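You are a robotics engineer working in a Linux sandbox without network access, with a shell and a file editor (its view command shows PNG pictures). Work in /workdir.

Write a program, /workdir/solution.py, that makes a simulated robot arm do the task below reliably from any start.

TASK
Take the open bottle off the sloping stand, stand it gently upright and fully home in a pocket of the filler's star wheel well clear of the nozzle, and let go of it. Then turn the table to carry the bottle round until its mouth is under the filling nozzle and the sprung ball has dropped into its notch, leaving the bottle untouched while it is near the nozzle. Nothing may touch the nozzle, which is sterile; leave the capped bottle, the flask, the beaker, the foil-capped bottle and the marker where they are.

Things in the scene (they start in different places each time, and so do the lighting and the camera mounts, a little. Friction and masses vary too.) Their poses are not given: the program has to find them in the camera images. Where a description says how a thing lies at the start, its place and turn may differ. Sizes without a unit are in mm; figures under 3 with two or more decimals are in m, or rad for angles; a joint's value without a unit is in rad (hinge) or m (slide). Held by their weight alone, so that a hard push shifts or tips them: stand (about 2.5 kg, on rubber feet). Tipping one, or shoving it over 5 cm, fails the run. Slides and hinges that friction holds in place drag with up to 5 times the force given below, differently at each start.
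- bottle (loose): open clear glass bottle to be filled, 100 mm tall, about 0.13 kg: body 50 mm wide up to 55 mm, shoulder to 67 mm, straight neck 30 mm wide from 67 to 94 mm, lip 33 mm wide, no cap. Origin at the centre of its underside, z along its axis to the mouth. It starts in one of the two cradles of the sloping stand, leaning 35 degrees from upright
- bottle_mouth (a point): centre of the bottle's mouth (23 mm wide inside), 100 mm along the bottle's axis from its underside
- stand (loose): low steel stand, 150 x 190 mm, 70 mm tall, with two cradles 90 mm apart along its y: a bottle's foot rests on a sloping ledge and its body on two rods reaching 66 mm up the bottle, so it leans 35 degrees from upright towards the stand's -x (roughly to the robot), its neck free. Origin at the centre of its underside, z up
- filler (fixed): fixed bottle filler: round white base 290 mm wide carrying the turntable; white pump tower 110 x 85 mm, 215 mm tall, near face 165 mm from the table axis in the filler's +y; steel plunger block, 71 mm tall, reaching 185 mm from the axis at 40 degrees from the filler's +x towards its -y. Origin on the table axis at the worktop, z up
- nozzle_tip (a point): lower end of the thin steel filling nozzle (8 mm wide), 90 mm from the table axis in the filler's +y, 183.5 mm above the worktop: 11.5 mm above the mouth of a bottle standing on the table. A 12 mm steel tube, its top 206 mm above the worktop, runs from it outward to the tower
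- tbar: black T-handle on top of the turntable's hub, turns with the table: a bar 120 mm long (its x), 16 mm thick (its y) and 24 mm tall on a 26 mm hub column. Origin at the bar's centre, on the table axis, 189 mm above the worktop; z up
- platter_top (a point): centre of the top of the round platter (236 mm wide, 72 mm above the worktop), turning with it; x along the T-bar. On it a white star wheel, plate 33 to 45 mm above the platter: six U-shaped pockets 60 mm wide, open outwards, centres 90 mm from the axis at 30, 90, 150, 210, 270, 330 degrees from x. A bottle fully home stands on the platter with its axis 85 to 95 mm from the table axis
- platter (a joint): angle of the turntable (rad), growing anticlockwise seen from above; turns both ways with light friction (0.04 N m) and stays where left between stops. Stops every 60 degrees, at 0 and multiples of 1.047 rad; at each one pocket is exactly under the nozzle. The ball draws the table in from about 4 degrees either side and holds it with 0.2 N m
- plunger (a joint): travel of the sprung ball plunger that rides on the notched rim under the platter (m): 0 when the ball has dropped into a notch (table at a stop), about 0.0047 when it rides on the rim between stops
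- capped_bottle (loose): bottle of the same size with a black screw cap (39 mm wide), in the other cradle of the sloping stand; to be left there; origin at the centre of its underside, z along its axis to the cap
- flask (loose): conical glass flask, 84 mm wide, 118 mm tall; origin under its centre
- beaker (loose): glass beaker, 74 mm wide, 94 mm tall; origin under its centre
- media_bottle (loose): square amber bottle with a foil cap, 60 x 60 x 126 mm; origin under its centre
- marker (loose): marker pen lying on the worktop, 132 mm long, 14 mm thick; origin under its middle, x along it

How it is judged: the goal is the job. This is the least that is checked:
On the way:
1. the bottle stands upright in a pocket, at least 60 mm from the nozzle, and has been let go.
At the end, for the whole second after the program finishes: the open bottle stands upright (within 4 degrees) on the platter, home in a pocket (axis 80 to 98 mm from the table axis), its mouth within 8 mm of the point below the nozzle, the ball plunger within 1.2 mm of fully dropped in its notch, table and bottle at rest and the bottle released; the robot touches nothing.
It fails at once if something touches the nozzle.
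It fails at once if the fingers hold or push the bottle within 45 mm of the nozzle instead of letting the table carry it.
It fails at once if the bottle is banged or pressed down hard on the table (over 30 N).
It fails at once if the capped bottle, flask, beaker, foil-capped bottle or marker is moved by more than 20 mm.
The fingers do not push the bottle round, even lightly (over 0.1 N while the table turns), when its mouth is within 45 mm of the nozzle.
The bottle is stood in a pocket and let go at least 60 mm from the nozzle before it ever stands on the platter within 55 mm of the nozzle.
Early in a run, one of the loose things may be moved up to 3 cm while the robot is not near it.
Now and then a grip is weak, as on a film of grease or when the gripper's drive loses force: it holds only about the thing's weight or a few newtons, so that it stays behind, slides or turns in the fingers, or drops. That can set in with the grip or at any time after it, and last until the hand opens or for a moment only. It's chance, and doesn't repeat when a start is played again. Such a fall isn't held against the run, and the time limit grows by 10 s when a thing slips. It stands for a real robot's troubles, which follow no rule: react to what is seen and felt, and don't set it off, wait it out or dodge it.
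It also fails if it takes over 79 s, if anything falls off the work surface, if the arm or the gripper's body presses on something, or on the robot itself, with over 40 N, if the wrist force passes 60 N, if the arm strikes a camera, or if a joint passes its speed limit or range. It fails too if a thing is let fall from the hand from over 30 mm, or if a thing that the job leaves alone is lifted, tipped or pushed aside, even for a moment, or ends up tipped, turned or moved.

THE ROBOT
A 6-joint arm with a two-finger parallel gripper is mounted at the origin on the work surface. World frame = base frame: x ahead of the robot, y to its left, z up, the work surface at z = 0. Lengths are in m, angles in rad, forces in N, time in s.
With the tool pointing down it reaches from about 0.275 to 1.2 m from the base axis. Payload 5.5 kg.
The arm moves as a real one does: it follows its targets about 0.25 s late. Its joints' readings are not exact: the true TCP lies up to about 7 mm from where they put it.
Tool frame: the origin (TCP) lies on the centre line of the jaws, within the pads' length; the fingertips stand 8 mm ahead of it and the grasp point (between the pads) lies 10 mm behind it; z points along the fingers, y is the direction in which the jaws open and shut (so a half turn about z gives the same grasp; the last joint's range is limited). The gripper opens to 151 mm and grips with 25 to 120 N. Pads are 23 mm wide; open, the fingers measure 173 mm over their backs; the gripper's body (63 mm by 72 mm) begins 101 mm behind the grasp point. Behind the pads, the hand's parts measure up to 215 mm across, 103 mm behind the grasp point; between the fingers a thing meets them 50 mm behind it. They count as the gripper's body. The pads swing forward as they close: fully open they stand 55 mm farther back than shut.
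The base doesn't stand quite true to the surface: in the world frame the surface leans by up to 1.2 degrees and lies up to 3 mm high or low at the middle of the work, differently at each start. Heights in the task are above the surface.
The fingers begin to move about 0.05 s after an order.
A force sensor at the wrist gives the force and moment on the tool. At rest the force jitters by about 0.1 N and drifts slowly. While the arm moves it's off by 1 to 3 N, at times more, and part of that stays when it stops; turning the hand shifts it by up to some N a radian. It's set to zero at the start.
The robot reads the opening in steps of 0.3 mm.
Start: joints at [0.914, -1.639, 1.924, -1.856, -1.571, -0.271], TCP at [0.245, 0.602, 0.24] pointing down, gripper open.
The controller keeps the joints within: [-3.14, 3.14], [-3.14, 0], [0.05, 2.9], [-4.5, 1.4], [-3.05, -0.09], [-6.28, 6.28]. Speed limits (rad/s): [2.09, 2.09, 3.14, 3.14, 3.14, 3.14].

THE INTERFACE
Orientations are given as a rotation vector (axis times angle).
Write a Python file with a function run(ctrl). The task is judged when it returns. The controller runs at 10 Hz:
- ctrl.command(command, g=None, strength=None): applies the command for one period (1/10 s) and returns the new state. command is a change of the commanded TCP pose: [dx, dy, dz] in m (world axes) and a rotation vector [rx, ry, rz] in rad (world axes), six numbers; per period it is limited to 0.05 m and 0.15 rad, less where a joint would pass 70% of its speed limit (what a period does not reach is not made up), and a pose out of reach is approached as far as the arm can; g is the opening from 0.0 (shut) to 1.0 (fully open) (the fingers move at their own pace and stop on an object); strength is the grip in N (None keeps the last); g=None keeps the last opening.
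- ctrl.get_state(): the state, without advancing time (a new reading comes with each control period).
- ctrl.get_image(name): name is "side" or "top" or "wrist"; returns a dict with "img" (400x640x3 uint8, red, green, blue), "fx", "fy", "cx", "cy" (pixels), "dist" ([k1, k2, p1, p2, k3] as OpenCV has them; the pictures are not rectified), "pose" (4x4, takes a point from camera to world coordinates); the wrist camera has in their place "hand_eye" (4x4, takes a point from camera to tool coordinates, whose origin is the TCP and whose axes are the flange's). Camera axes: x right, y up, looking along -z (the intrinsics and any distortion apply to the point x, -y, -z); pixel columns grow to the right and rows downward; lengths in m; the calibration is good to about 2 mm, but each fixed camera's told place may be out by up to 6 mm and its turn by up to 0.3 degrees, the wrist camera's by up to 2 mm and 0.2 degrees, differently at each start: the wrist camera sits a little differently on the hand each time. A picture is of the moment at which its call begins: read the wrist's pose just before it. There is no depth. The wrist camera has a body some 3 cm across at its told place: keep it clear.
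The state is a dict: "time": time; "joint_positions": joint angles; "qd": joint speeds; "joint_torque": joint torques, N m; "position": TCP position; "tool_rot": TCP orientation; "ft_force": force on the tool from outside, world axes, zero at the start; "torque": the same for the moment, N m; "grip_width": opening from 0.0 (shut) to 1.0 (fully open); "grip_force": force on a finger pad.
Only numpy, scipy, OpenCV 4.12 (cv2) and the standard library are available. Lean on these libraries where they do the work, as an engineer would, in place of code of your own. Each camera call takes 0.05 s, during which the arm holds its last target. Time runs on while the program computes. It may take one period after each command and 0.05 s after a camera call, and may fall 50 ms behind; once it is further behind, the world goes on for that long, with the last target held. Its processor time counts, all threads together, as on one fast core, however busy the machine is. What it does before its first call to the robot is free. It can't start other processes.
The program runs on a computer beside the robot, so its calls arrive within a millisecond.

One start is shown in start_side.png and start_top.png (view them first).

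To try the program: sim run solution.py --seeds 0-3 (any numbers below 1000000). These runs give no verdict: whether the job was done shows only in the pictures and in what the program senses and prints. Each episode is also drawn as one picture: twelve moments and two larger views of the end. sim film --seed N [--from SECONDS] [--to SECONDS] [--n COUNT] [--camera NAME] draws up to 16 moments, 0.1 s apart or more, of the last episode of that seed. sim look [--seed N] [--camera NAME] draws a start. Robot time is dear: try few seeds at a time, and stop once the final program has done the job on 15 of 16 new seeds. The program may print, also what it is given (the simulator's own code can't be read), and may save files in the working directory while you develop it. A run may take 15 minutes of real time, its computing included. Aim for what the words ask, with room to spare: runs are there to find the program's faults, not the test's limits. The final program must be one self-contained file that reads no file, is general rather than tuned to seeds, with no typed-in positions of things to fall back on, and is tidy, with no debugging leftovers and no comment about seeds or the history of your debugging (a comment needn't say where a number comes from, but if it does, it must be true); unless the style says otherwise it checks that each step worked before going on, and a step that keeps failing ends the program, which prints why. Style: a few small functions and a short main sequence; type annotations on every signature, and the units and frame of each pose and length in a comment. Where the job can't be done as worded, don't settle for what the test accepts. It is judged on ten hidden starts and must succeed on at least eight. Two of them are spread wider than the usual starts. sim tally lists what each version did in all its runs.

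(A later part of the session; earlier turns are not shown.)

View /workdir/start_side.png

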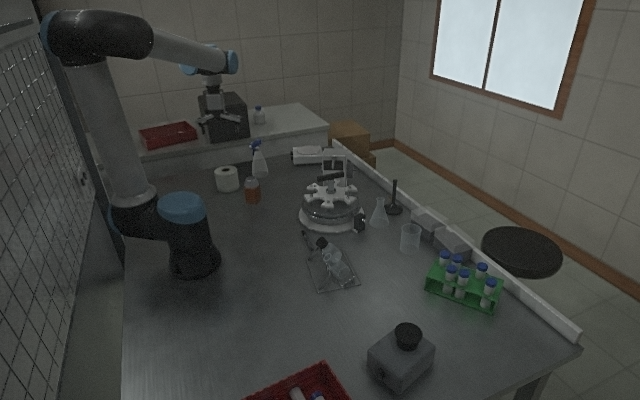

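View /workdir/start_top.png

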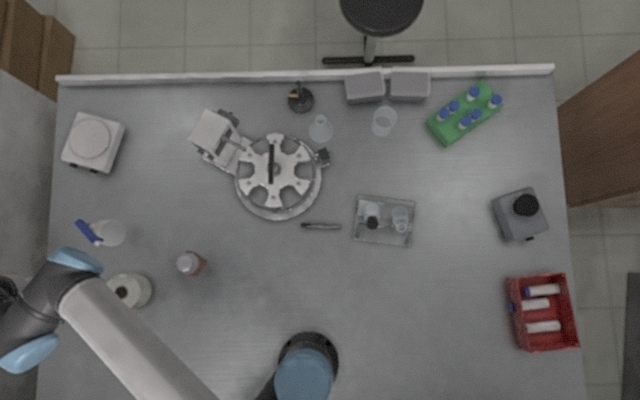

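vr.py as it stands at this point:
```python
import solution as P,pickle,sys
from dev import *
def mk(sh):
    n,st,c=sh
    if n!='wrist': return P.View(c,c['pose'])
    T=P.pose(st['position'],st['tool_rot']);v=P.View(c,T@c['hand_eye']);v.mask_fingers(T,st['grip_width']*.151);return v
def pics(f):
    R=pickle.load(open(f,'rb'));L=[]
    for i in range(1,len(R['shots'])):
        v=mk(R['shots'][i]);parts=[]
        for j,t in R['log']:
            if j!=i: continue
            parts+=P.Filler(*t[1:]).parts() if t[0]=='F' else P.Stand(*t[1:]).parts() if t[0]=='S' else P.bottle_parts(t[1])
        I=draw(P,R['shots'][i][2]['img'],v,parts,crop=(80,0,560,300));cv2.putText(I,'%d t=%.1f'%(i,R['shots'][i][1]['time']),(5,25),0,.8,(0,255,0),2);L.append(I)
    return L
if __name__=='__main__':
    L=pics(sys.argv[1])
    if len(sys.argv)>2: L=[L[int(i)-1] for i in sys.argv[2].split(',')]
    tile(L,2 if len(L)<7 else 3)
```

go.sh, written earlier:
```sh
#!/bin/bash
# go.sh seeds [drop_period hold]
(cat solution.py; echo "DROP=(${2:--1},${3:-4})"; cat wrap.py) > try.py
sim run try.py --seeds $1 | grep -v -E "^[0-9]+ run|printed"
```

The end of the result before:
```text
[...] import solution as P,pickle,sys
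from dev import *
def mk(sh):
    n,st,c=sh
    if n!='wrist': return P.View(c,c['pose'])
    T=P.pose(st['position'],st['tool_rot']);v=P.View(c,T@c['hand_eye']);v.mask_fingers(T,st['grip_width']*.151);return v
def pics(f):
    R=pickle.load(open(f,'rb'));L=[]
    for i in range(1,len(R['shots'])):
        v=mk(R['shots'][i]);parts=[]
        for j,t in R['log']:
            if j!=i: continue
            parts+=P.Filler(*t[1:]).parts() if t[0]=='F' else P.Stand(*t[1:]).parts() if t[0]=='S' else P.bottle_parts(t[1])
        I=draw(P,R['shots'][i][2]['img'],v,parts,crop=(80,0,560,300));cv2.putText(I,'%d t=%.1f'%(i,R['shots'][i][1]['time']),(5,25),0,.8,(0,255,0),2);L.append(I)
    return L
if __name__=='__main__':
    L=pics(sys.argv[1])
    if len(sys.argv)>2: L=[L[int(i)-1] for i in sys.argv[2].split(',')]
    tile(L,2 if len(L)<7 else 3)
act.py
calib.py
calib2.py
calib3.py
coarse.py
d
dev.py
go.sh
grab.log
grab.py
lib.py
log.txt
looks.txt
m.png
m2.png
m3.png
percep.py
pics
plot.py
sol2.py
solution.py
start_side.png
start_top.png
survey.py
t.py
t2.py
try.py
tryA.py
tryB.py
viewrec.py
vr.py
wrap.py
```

```bash
cd /workdir; cp solution.py v_prev.py; ./go.sh 308-310 | cut -c1-200; cat dev.py
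```

View /workdir/pics/film_90_308.png

View /workdir/pics/film_90_309.png

View /workdir/pics/film_90_310.png

```text
seed 308: ran (60.27 s, 1.22 s of it while the program computed)
  peaks (forces smoothed over 0.04 s; joint_speed as a share of its limit): {'wrist_N': 26.26, 'joint_speed': 0.57}
    3.0 F [500.8 178.3   2.8] [-18.8  -1.5   0.5] ang 20.91 [0.93 1.   0.79 0.62]
    5.3 S [ 592.5 -253.5   -1.7] [-15.1  -1.3  -1.2] -1 [ 0.79  1.   -0.13]
    7.2 S [ 592.6 -253.2   -0.6] [-15.7  -1.3  -1.3] -1 [ 0.76  1.   -0.4 ]
    13.4 held [ 0. -0.  0.] [-0.  0. -0.] [-0.07  0.37]
    16.0 F [499.1 174.5   2.2] [-18.8  -1.5   0.5] ang 21.08 [0.44 0.14 0.   0.17]
    16.0 held [-1.7  0.3  0.4] [-0.   1.2 -0.1] [0.27 0.36]
    25.3 contact at -2.1 mm
    29.1 F [494.7 177.1   2.9] [-18.4  -0.8   0.1] ang 20.52 [0.9  1.   0.78 0.58]
    29.1 bottle [498.9  83.9  75.7] [-84.7   0.2   1.5] vs guess [4.1 1.8 0.5] [0.51 0.73]
    32.2 bottle [502.4  82.6  75.7] [-79.6   0.8   2.1] vs guess [ 1.6  3.4 -0.1] [0.67 0.74]
    37.3 held [ 26.9   1.6 -17.3] [  0.  -15.1   0.2] [0.55 0.3 ]
    38.5 F [497.5 173.7   3. ] [-18.4  -0.8   0.1] ang 21.00 [0.43 0.18 0.   0.32]
    38.5 held [0. 0. 0.] [-0.  0. -0.] [-0.04  0.36]
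    44.8 contact at 19.7 mm
    48.4 F [494.6 177.1   3.1] [-18.4  -0.8   0.1] ang 20.82 [0.91 0.99 0.77 0.6 ]
    48.4 bottle [494.1 100.3  75.3] [-91.2  -0.6   0.6] vs guess [-12.5  -2.7  -0.1] [0.49 0.25]
    51.2 bottle [500.9  88.3  75.1] [-89.6  -0.8   0.6] vs guess [11.8  7.1 -0.4] [0.5  0.21]
    54.8 WEAK 0.0 0.0
    Mishap: the fingers have no firm hold.
    54.9 weak over 0.0 6.4
    58.9 bottle [ 611.9 -297.4   25.3] [-15.3 -36.2  -1.5] vs guess [ 0.9  7.1 -0.8] [0.14 0.17]
    58.9 bottle [ 515.6 -315.4   29.8] [-148.5  -90.   -12. ] vs guess [ 0.2 -3.7  0.1] [0.54 0.09]
    58.9 bottle [268.6  88.   29.5] [ -93.4  -90.  -174.6] vs guess [-0.2  2.4 -2.4] [0.17 0.02]
    Stopped: the bottle fell where the hand has no room to take it.
    d/q_25585908.pkl
seed 309: ran (15.06 s, 1.36 s of it while the program computed)
  peaks (forces smoothed over 0.04 s; joint_speed as a share of its limit): {'wrist_N': 1.38, 'joint_speed': 0.45}
    3.6 F [486.8   5.7   4.5] [-13.3   0.1   0.9] ang 20.67 [0.91 0.99 0.71 0.6 ]
    S none
    S none
    S none
    S none
    Stopped: the stand with the bottles was not found.
    d/q_27453690.pkl
seed 310: ran (43.77 s, 1.07 s of it while the program computed)
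  peaks (forces smoothed over 0.04 s; joint_speed as a share of its limit): {'wrist_N': 16.02, 'joint_speed': 0.57}
    3.1 F [473.3 162.3  -0.5] [-9.9 -0.  -1.2] ang 20.83 [0.95 0.99 0.76 0.63]
    5.4 S [ 488.  -297.8    6.7] [-29.1  -0.6  -1.3] 1 [0.76 1.   0.02]
    7.3 S [ 488.2 -297.2    6.7] [-29.   -0.6  -1.3] 1 [0.62 1.   0.93]
    13.4 held [-1.1 -0.8 -0.2] [-0.   0.6 -0.2] [0.48 0.54]
    15.7 F [471.6 160.5  -0.9] [-9.9 -0.  -1.1] ang 21.03 [0.55 0.21 0.   0.6 ]
    15.7 held [-0. -0.  0.] [ 0.  0. -0.] [0.06 0.3 ]
    24.4 contact at 0.2 mm
    28.1 F [469.7 163.2   0.7] [-9.6  0.5 -1.2] ang 20.54 [0.98 1.   0.79 0.75]
    28.1 bottle [488.4  76.5  74.2] [-74.1  -0.9  -0.5] vs guess [ 0.4  0.7 -0. ] [0.52 0.51]
    42.3 F [473.1 162.8  -0.6] [-9.9  0.  -1. ] ang 179.87 [0.93 1.   0.78 0.7 ]
    42.3 bottle [493.1 249.   69.9] [81.   0.9 -0.2] vs guess [-2.4 -4.7 -0. ] [-0.21  0.52]
    Done: the mouth is 5.7 mm from the point below the nozzle, the table 0.13 degrees from its stop.
    d/q_29715367.pkl
seed 308 drawn, picture: /workdir/pics/film_93_308.png
seed 309 drawn, picture: /workdir/pics/film_93_309.png
seed 310 drawn, picture: /workdir/pics/film_93_310.png
import cv2,numpy as np
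def draw(P,img,view,parts,s=2,crop=None):
    I=cv2.resize(np.ascontiguousarray(img[...,::-1]),None,fx=s,fy=s,interpolation=cv2.INTER_CUBIC)
    I[cv2.resize(view.layers[...,2],None,fx=s,fy=s)<.5]//=2
    for sh,T in parts:
        uv=view.project(P.apply(T,P.edge_samples(view,sh,T,4)[:,0]))
        for u in (uv+.5)*s-.5: cv2.circle(I,tuple(np.round(u*8).astype(int).tolist()),6,{'dark':(0,255,255),'glass':(255,0,255),'any':(0,0,255)}[sh.look],-1,cv2.LINE_AA,3)
    if crop: I=I[crop[1]*s:crop[3]*s,crop[0]*s:crop[2]*s]
    return I
def tile(L,n,f='m.png'):
    L=L+[L[0]*0]*(-len(L)%n)
    cv2.imwrite(f,np.vstack([np.hstack(L[i:i+n]) for i in range(0,len(L),n)]))
def show(T):
    from scipy.spatial.transform import Rotation as R
    return '%s %s'%((T[:3,3]*1e3).round(1),R.from_matrix(T[:3,:3]).as_euler('ZYX',degrees=True).round(2))
```

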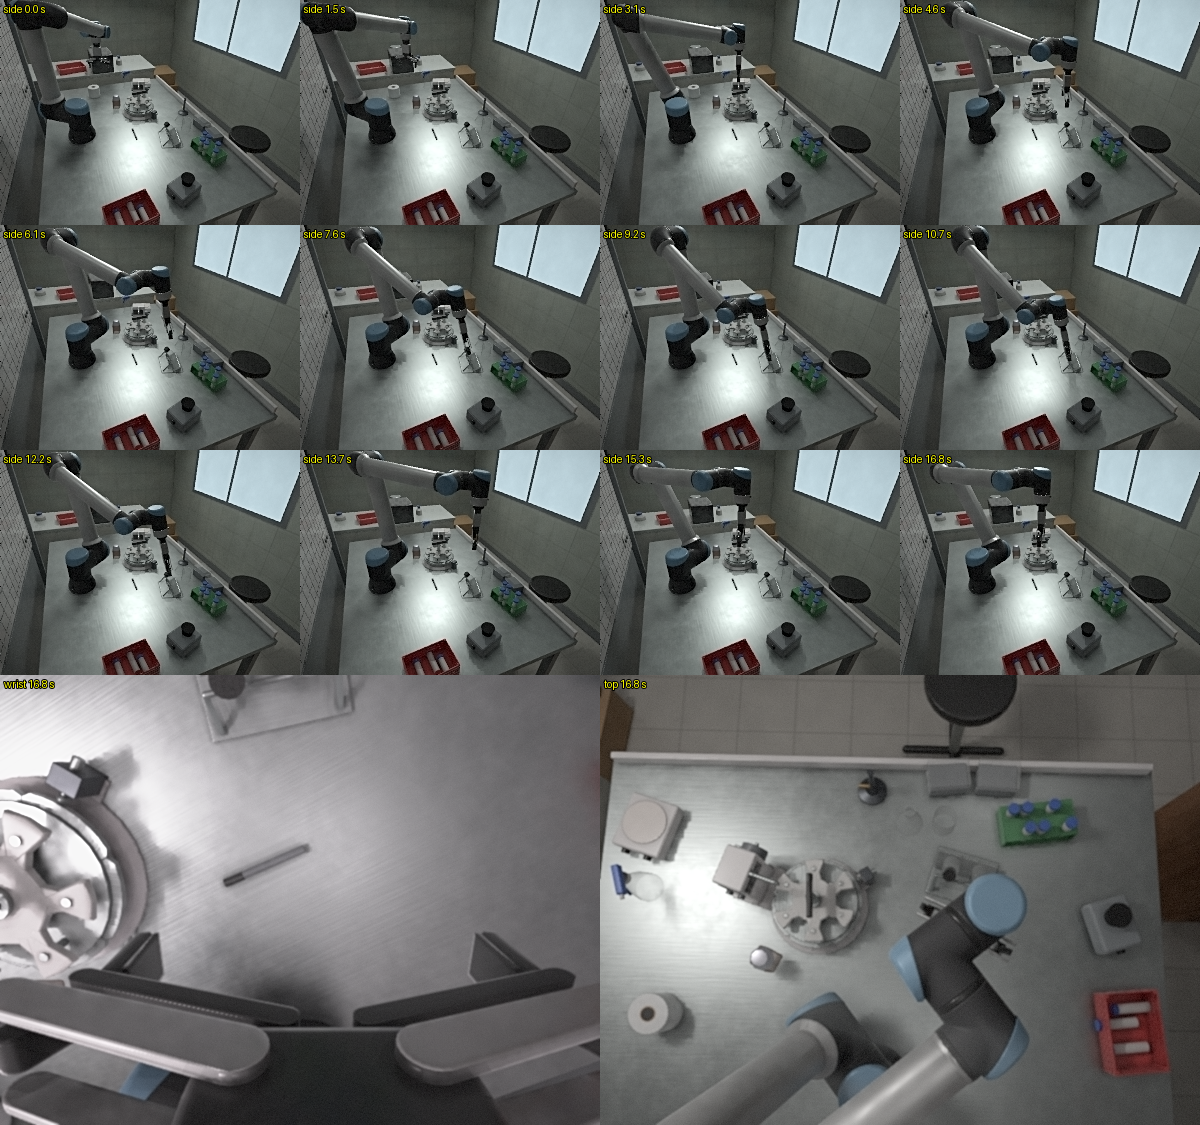

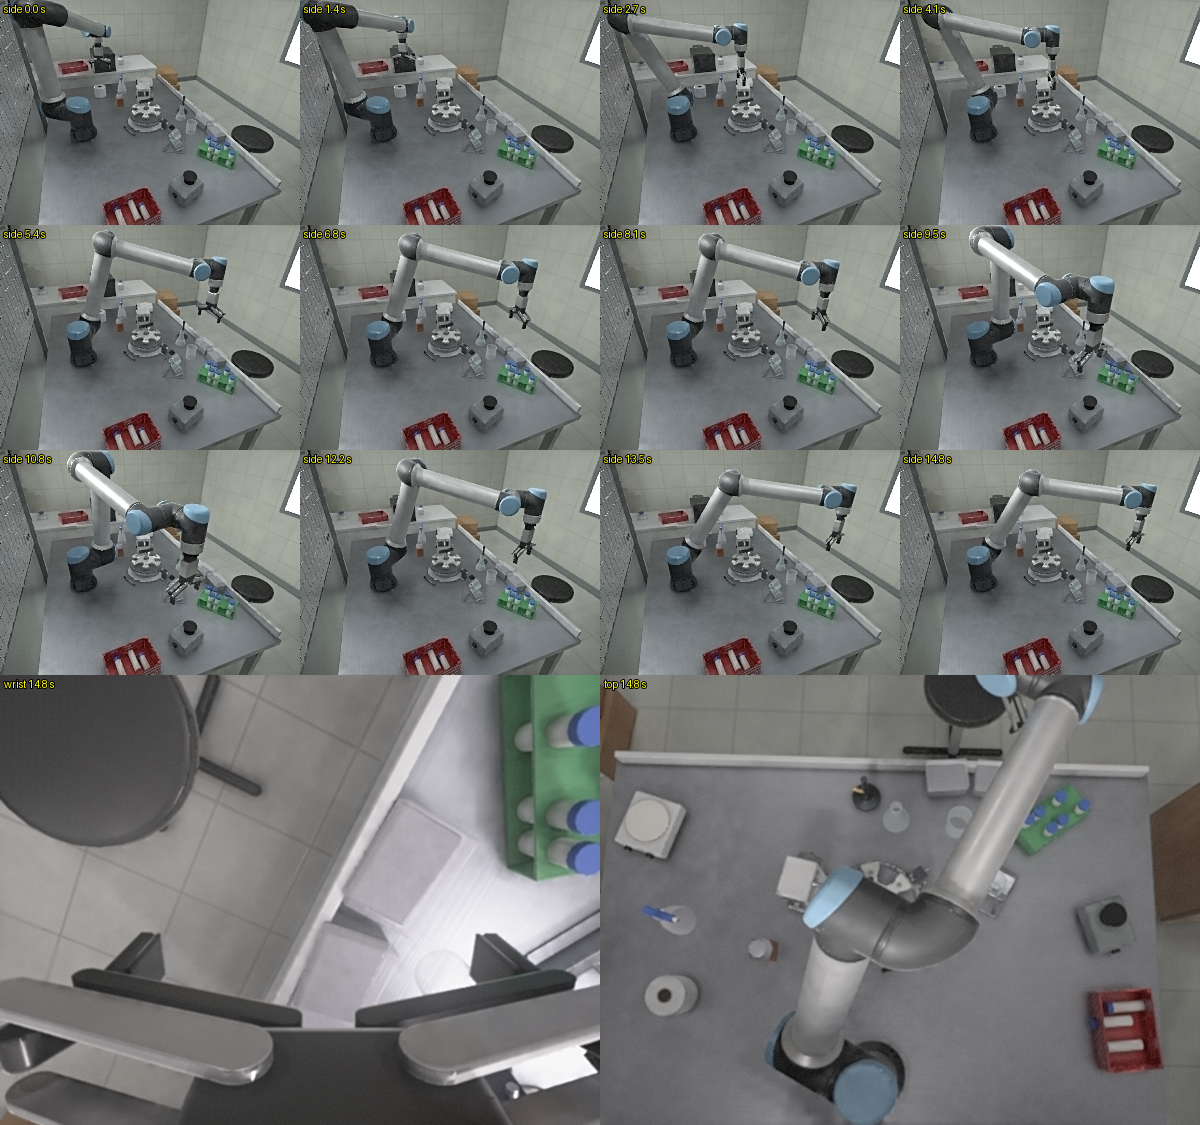

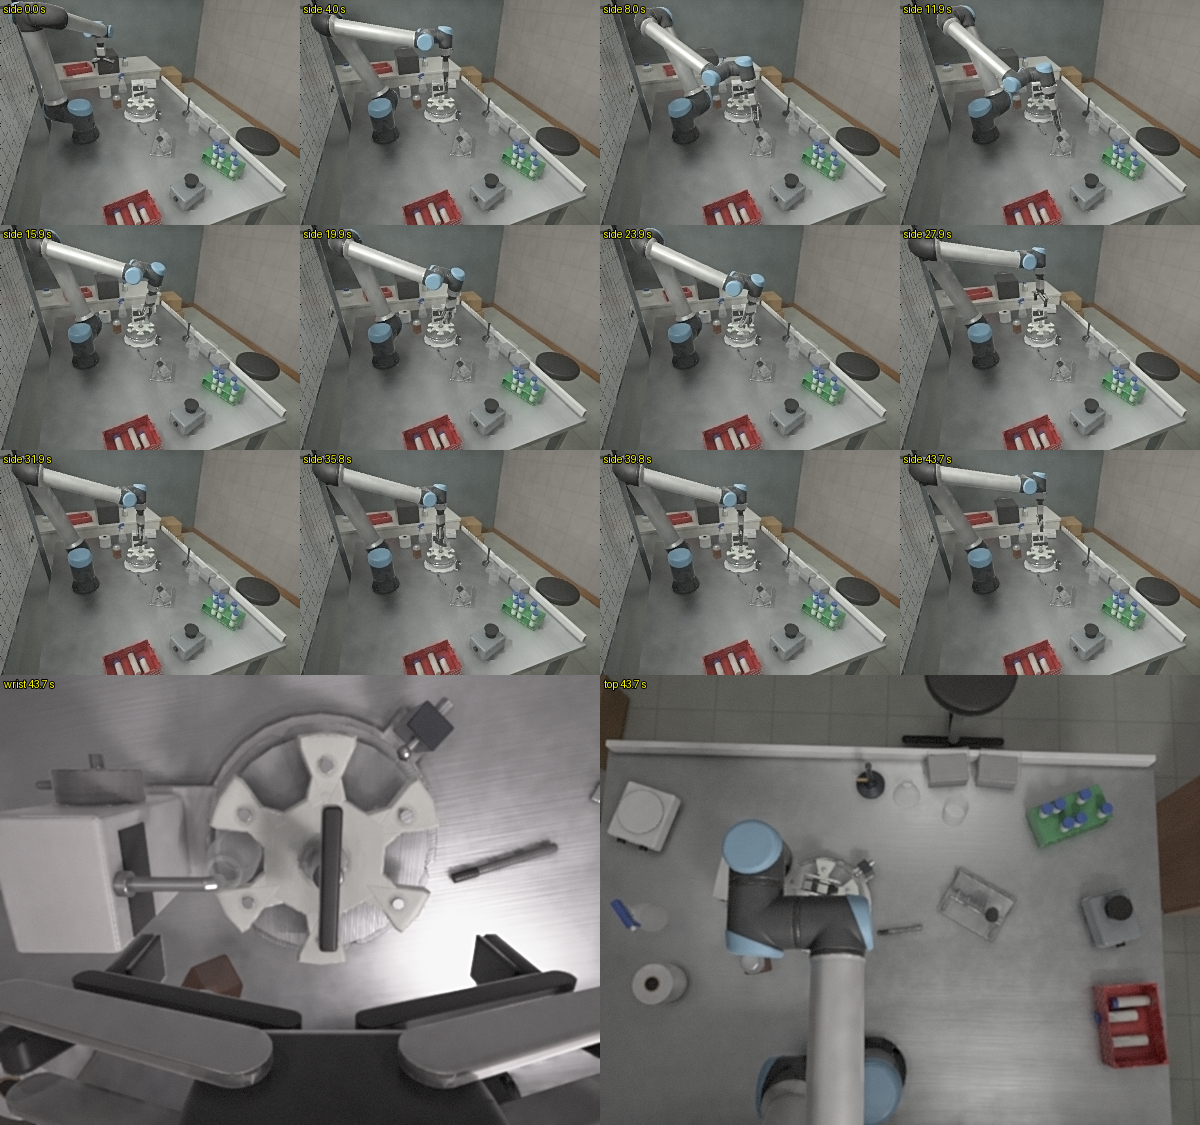

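```bash
cd /workdir; python3 vr.py d/q_25585908.pkl 2,3,4,5,6,7,8,9,10 && cp m.png m308.png; python3 vr.py d/q_29715367.pkl && cp m.png m310.png; python3 - <<'E'
import pickle,cv2,numpy as np,solution as P
R=pickle.load(open('d/q_27453690.pkl','rb'))
c=R['shots'][0][2];top=P.View(c,c['pose']);f=P.find_filler(top)
S=P.find_stands(top,P.WORK_CENTRE,P.WORK_HALF,f)
from dev import *
for s in S[:8]: print(show(s.frame),s.side)
cv2.imwrite('m.png',draw(P,c['img'],top,sum([s.parts() for s in S[:4]],[])+f.parts()))
E
ls d | wc -l; ls d | head -80
```

View /workdir/m.png

View /workdir/m308.png

View /workdir/m310.png

```text
[ 899.7 -223.9    0. ] [17.91  0.    0.  ] 1
[ 904.7 -323.     0. ] [-12.09   0.     0.  ] -1
[ 432.6 -688.5    0. ] [-71.83   0.     0.  ] -1
[1004.8 -348.4    0. ] [-64.93   0.     0.  ] 1
[ 746.7 -288.1    0. ] [-17.87   0.     0.  ] -1
[354.5 -24.9   0. ] [-44.95   0.     0.  ] 1
[349.  660.4   0. ] [77.62  0.    0.  ] -1
[253.  627.6   0. ] [140.12   0.     0.  ] 1
42
g_24123280.pkl
g_25785697.pkl
g_26149685.pkl
g_26613211.pkl
g_27006841.pkl
g_27047419.pkl
g_27334783.pkl
g_27977693.pkl
g_28437313.pkl
g_28566462.pkl
g_28569343.pkl
g_29319720.pkl
g_29345362.pkl
g_30205209.pkl
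g_30379052.pkl
g_31054757.pkl
q_24123280.pkl
q_25585908.pkl
q_25785697.pkl
q_26149685.pkl
q_26613211.pkl
q_26702802.pkl
q_27047419.pkl
q_27334783.pkl
q_27453690.pkl
q_27977693.pkl
q_28437313.pkl
q_28566462.pkl
q_28569343.pkl
q_29715367.pkl
q_30205209.pkl
r_27006841.pkl
r_29345362.pkl
r_30379052.pkl
r_31054757.pkl
s0.pkl
s_27047419.pkl
s_29319720.pkl
s_29345362.pkl
s_30205209.pkl
s_30379052.pkl
s_31054757.pkl
```

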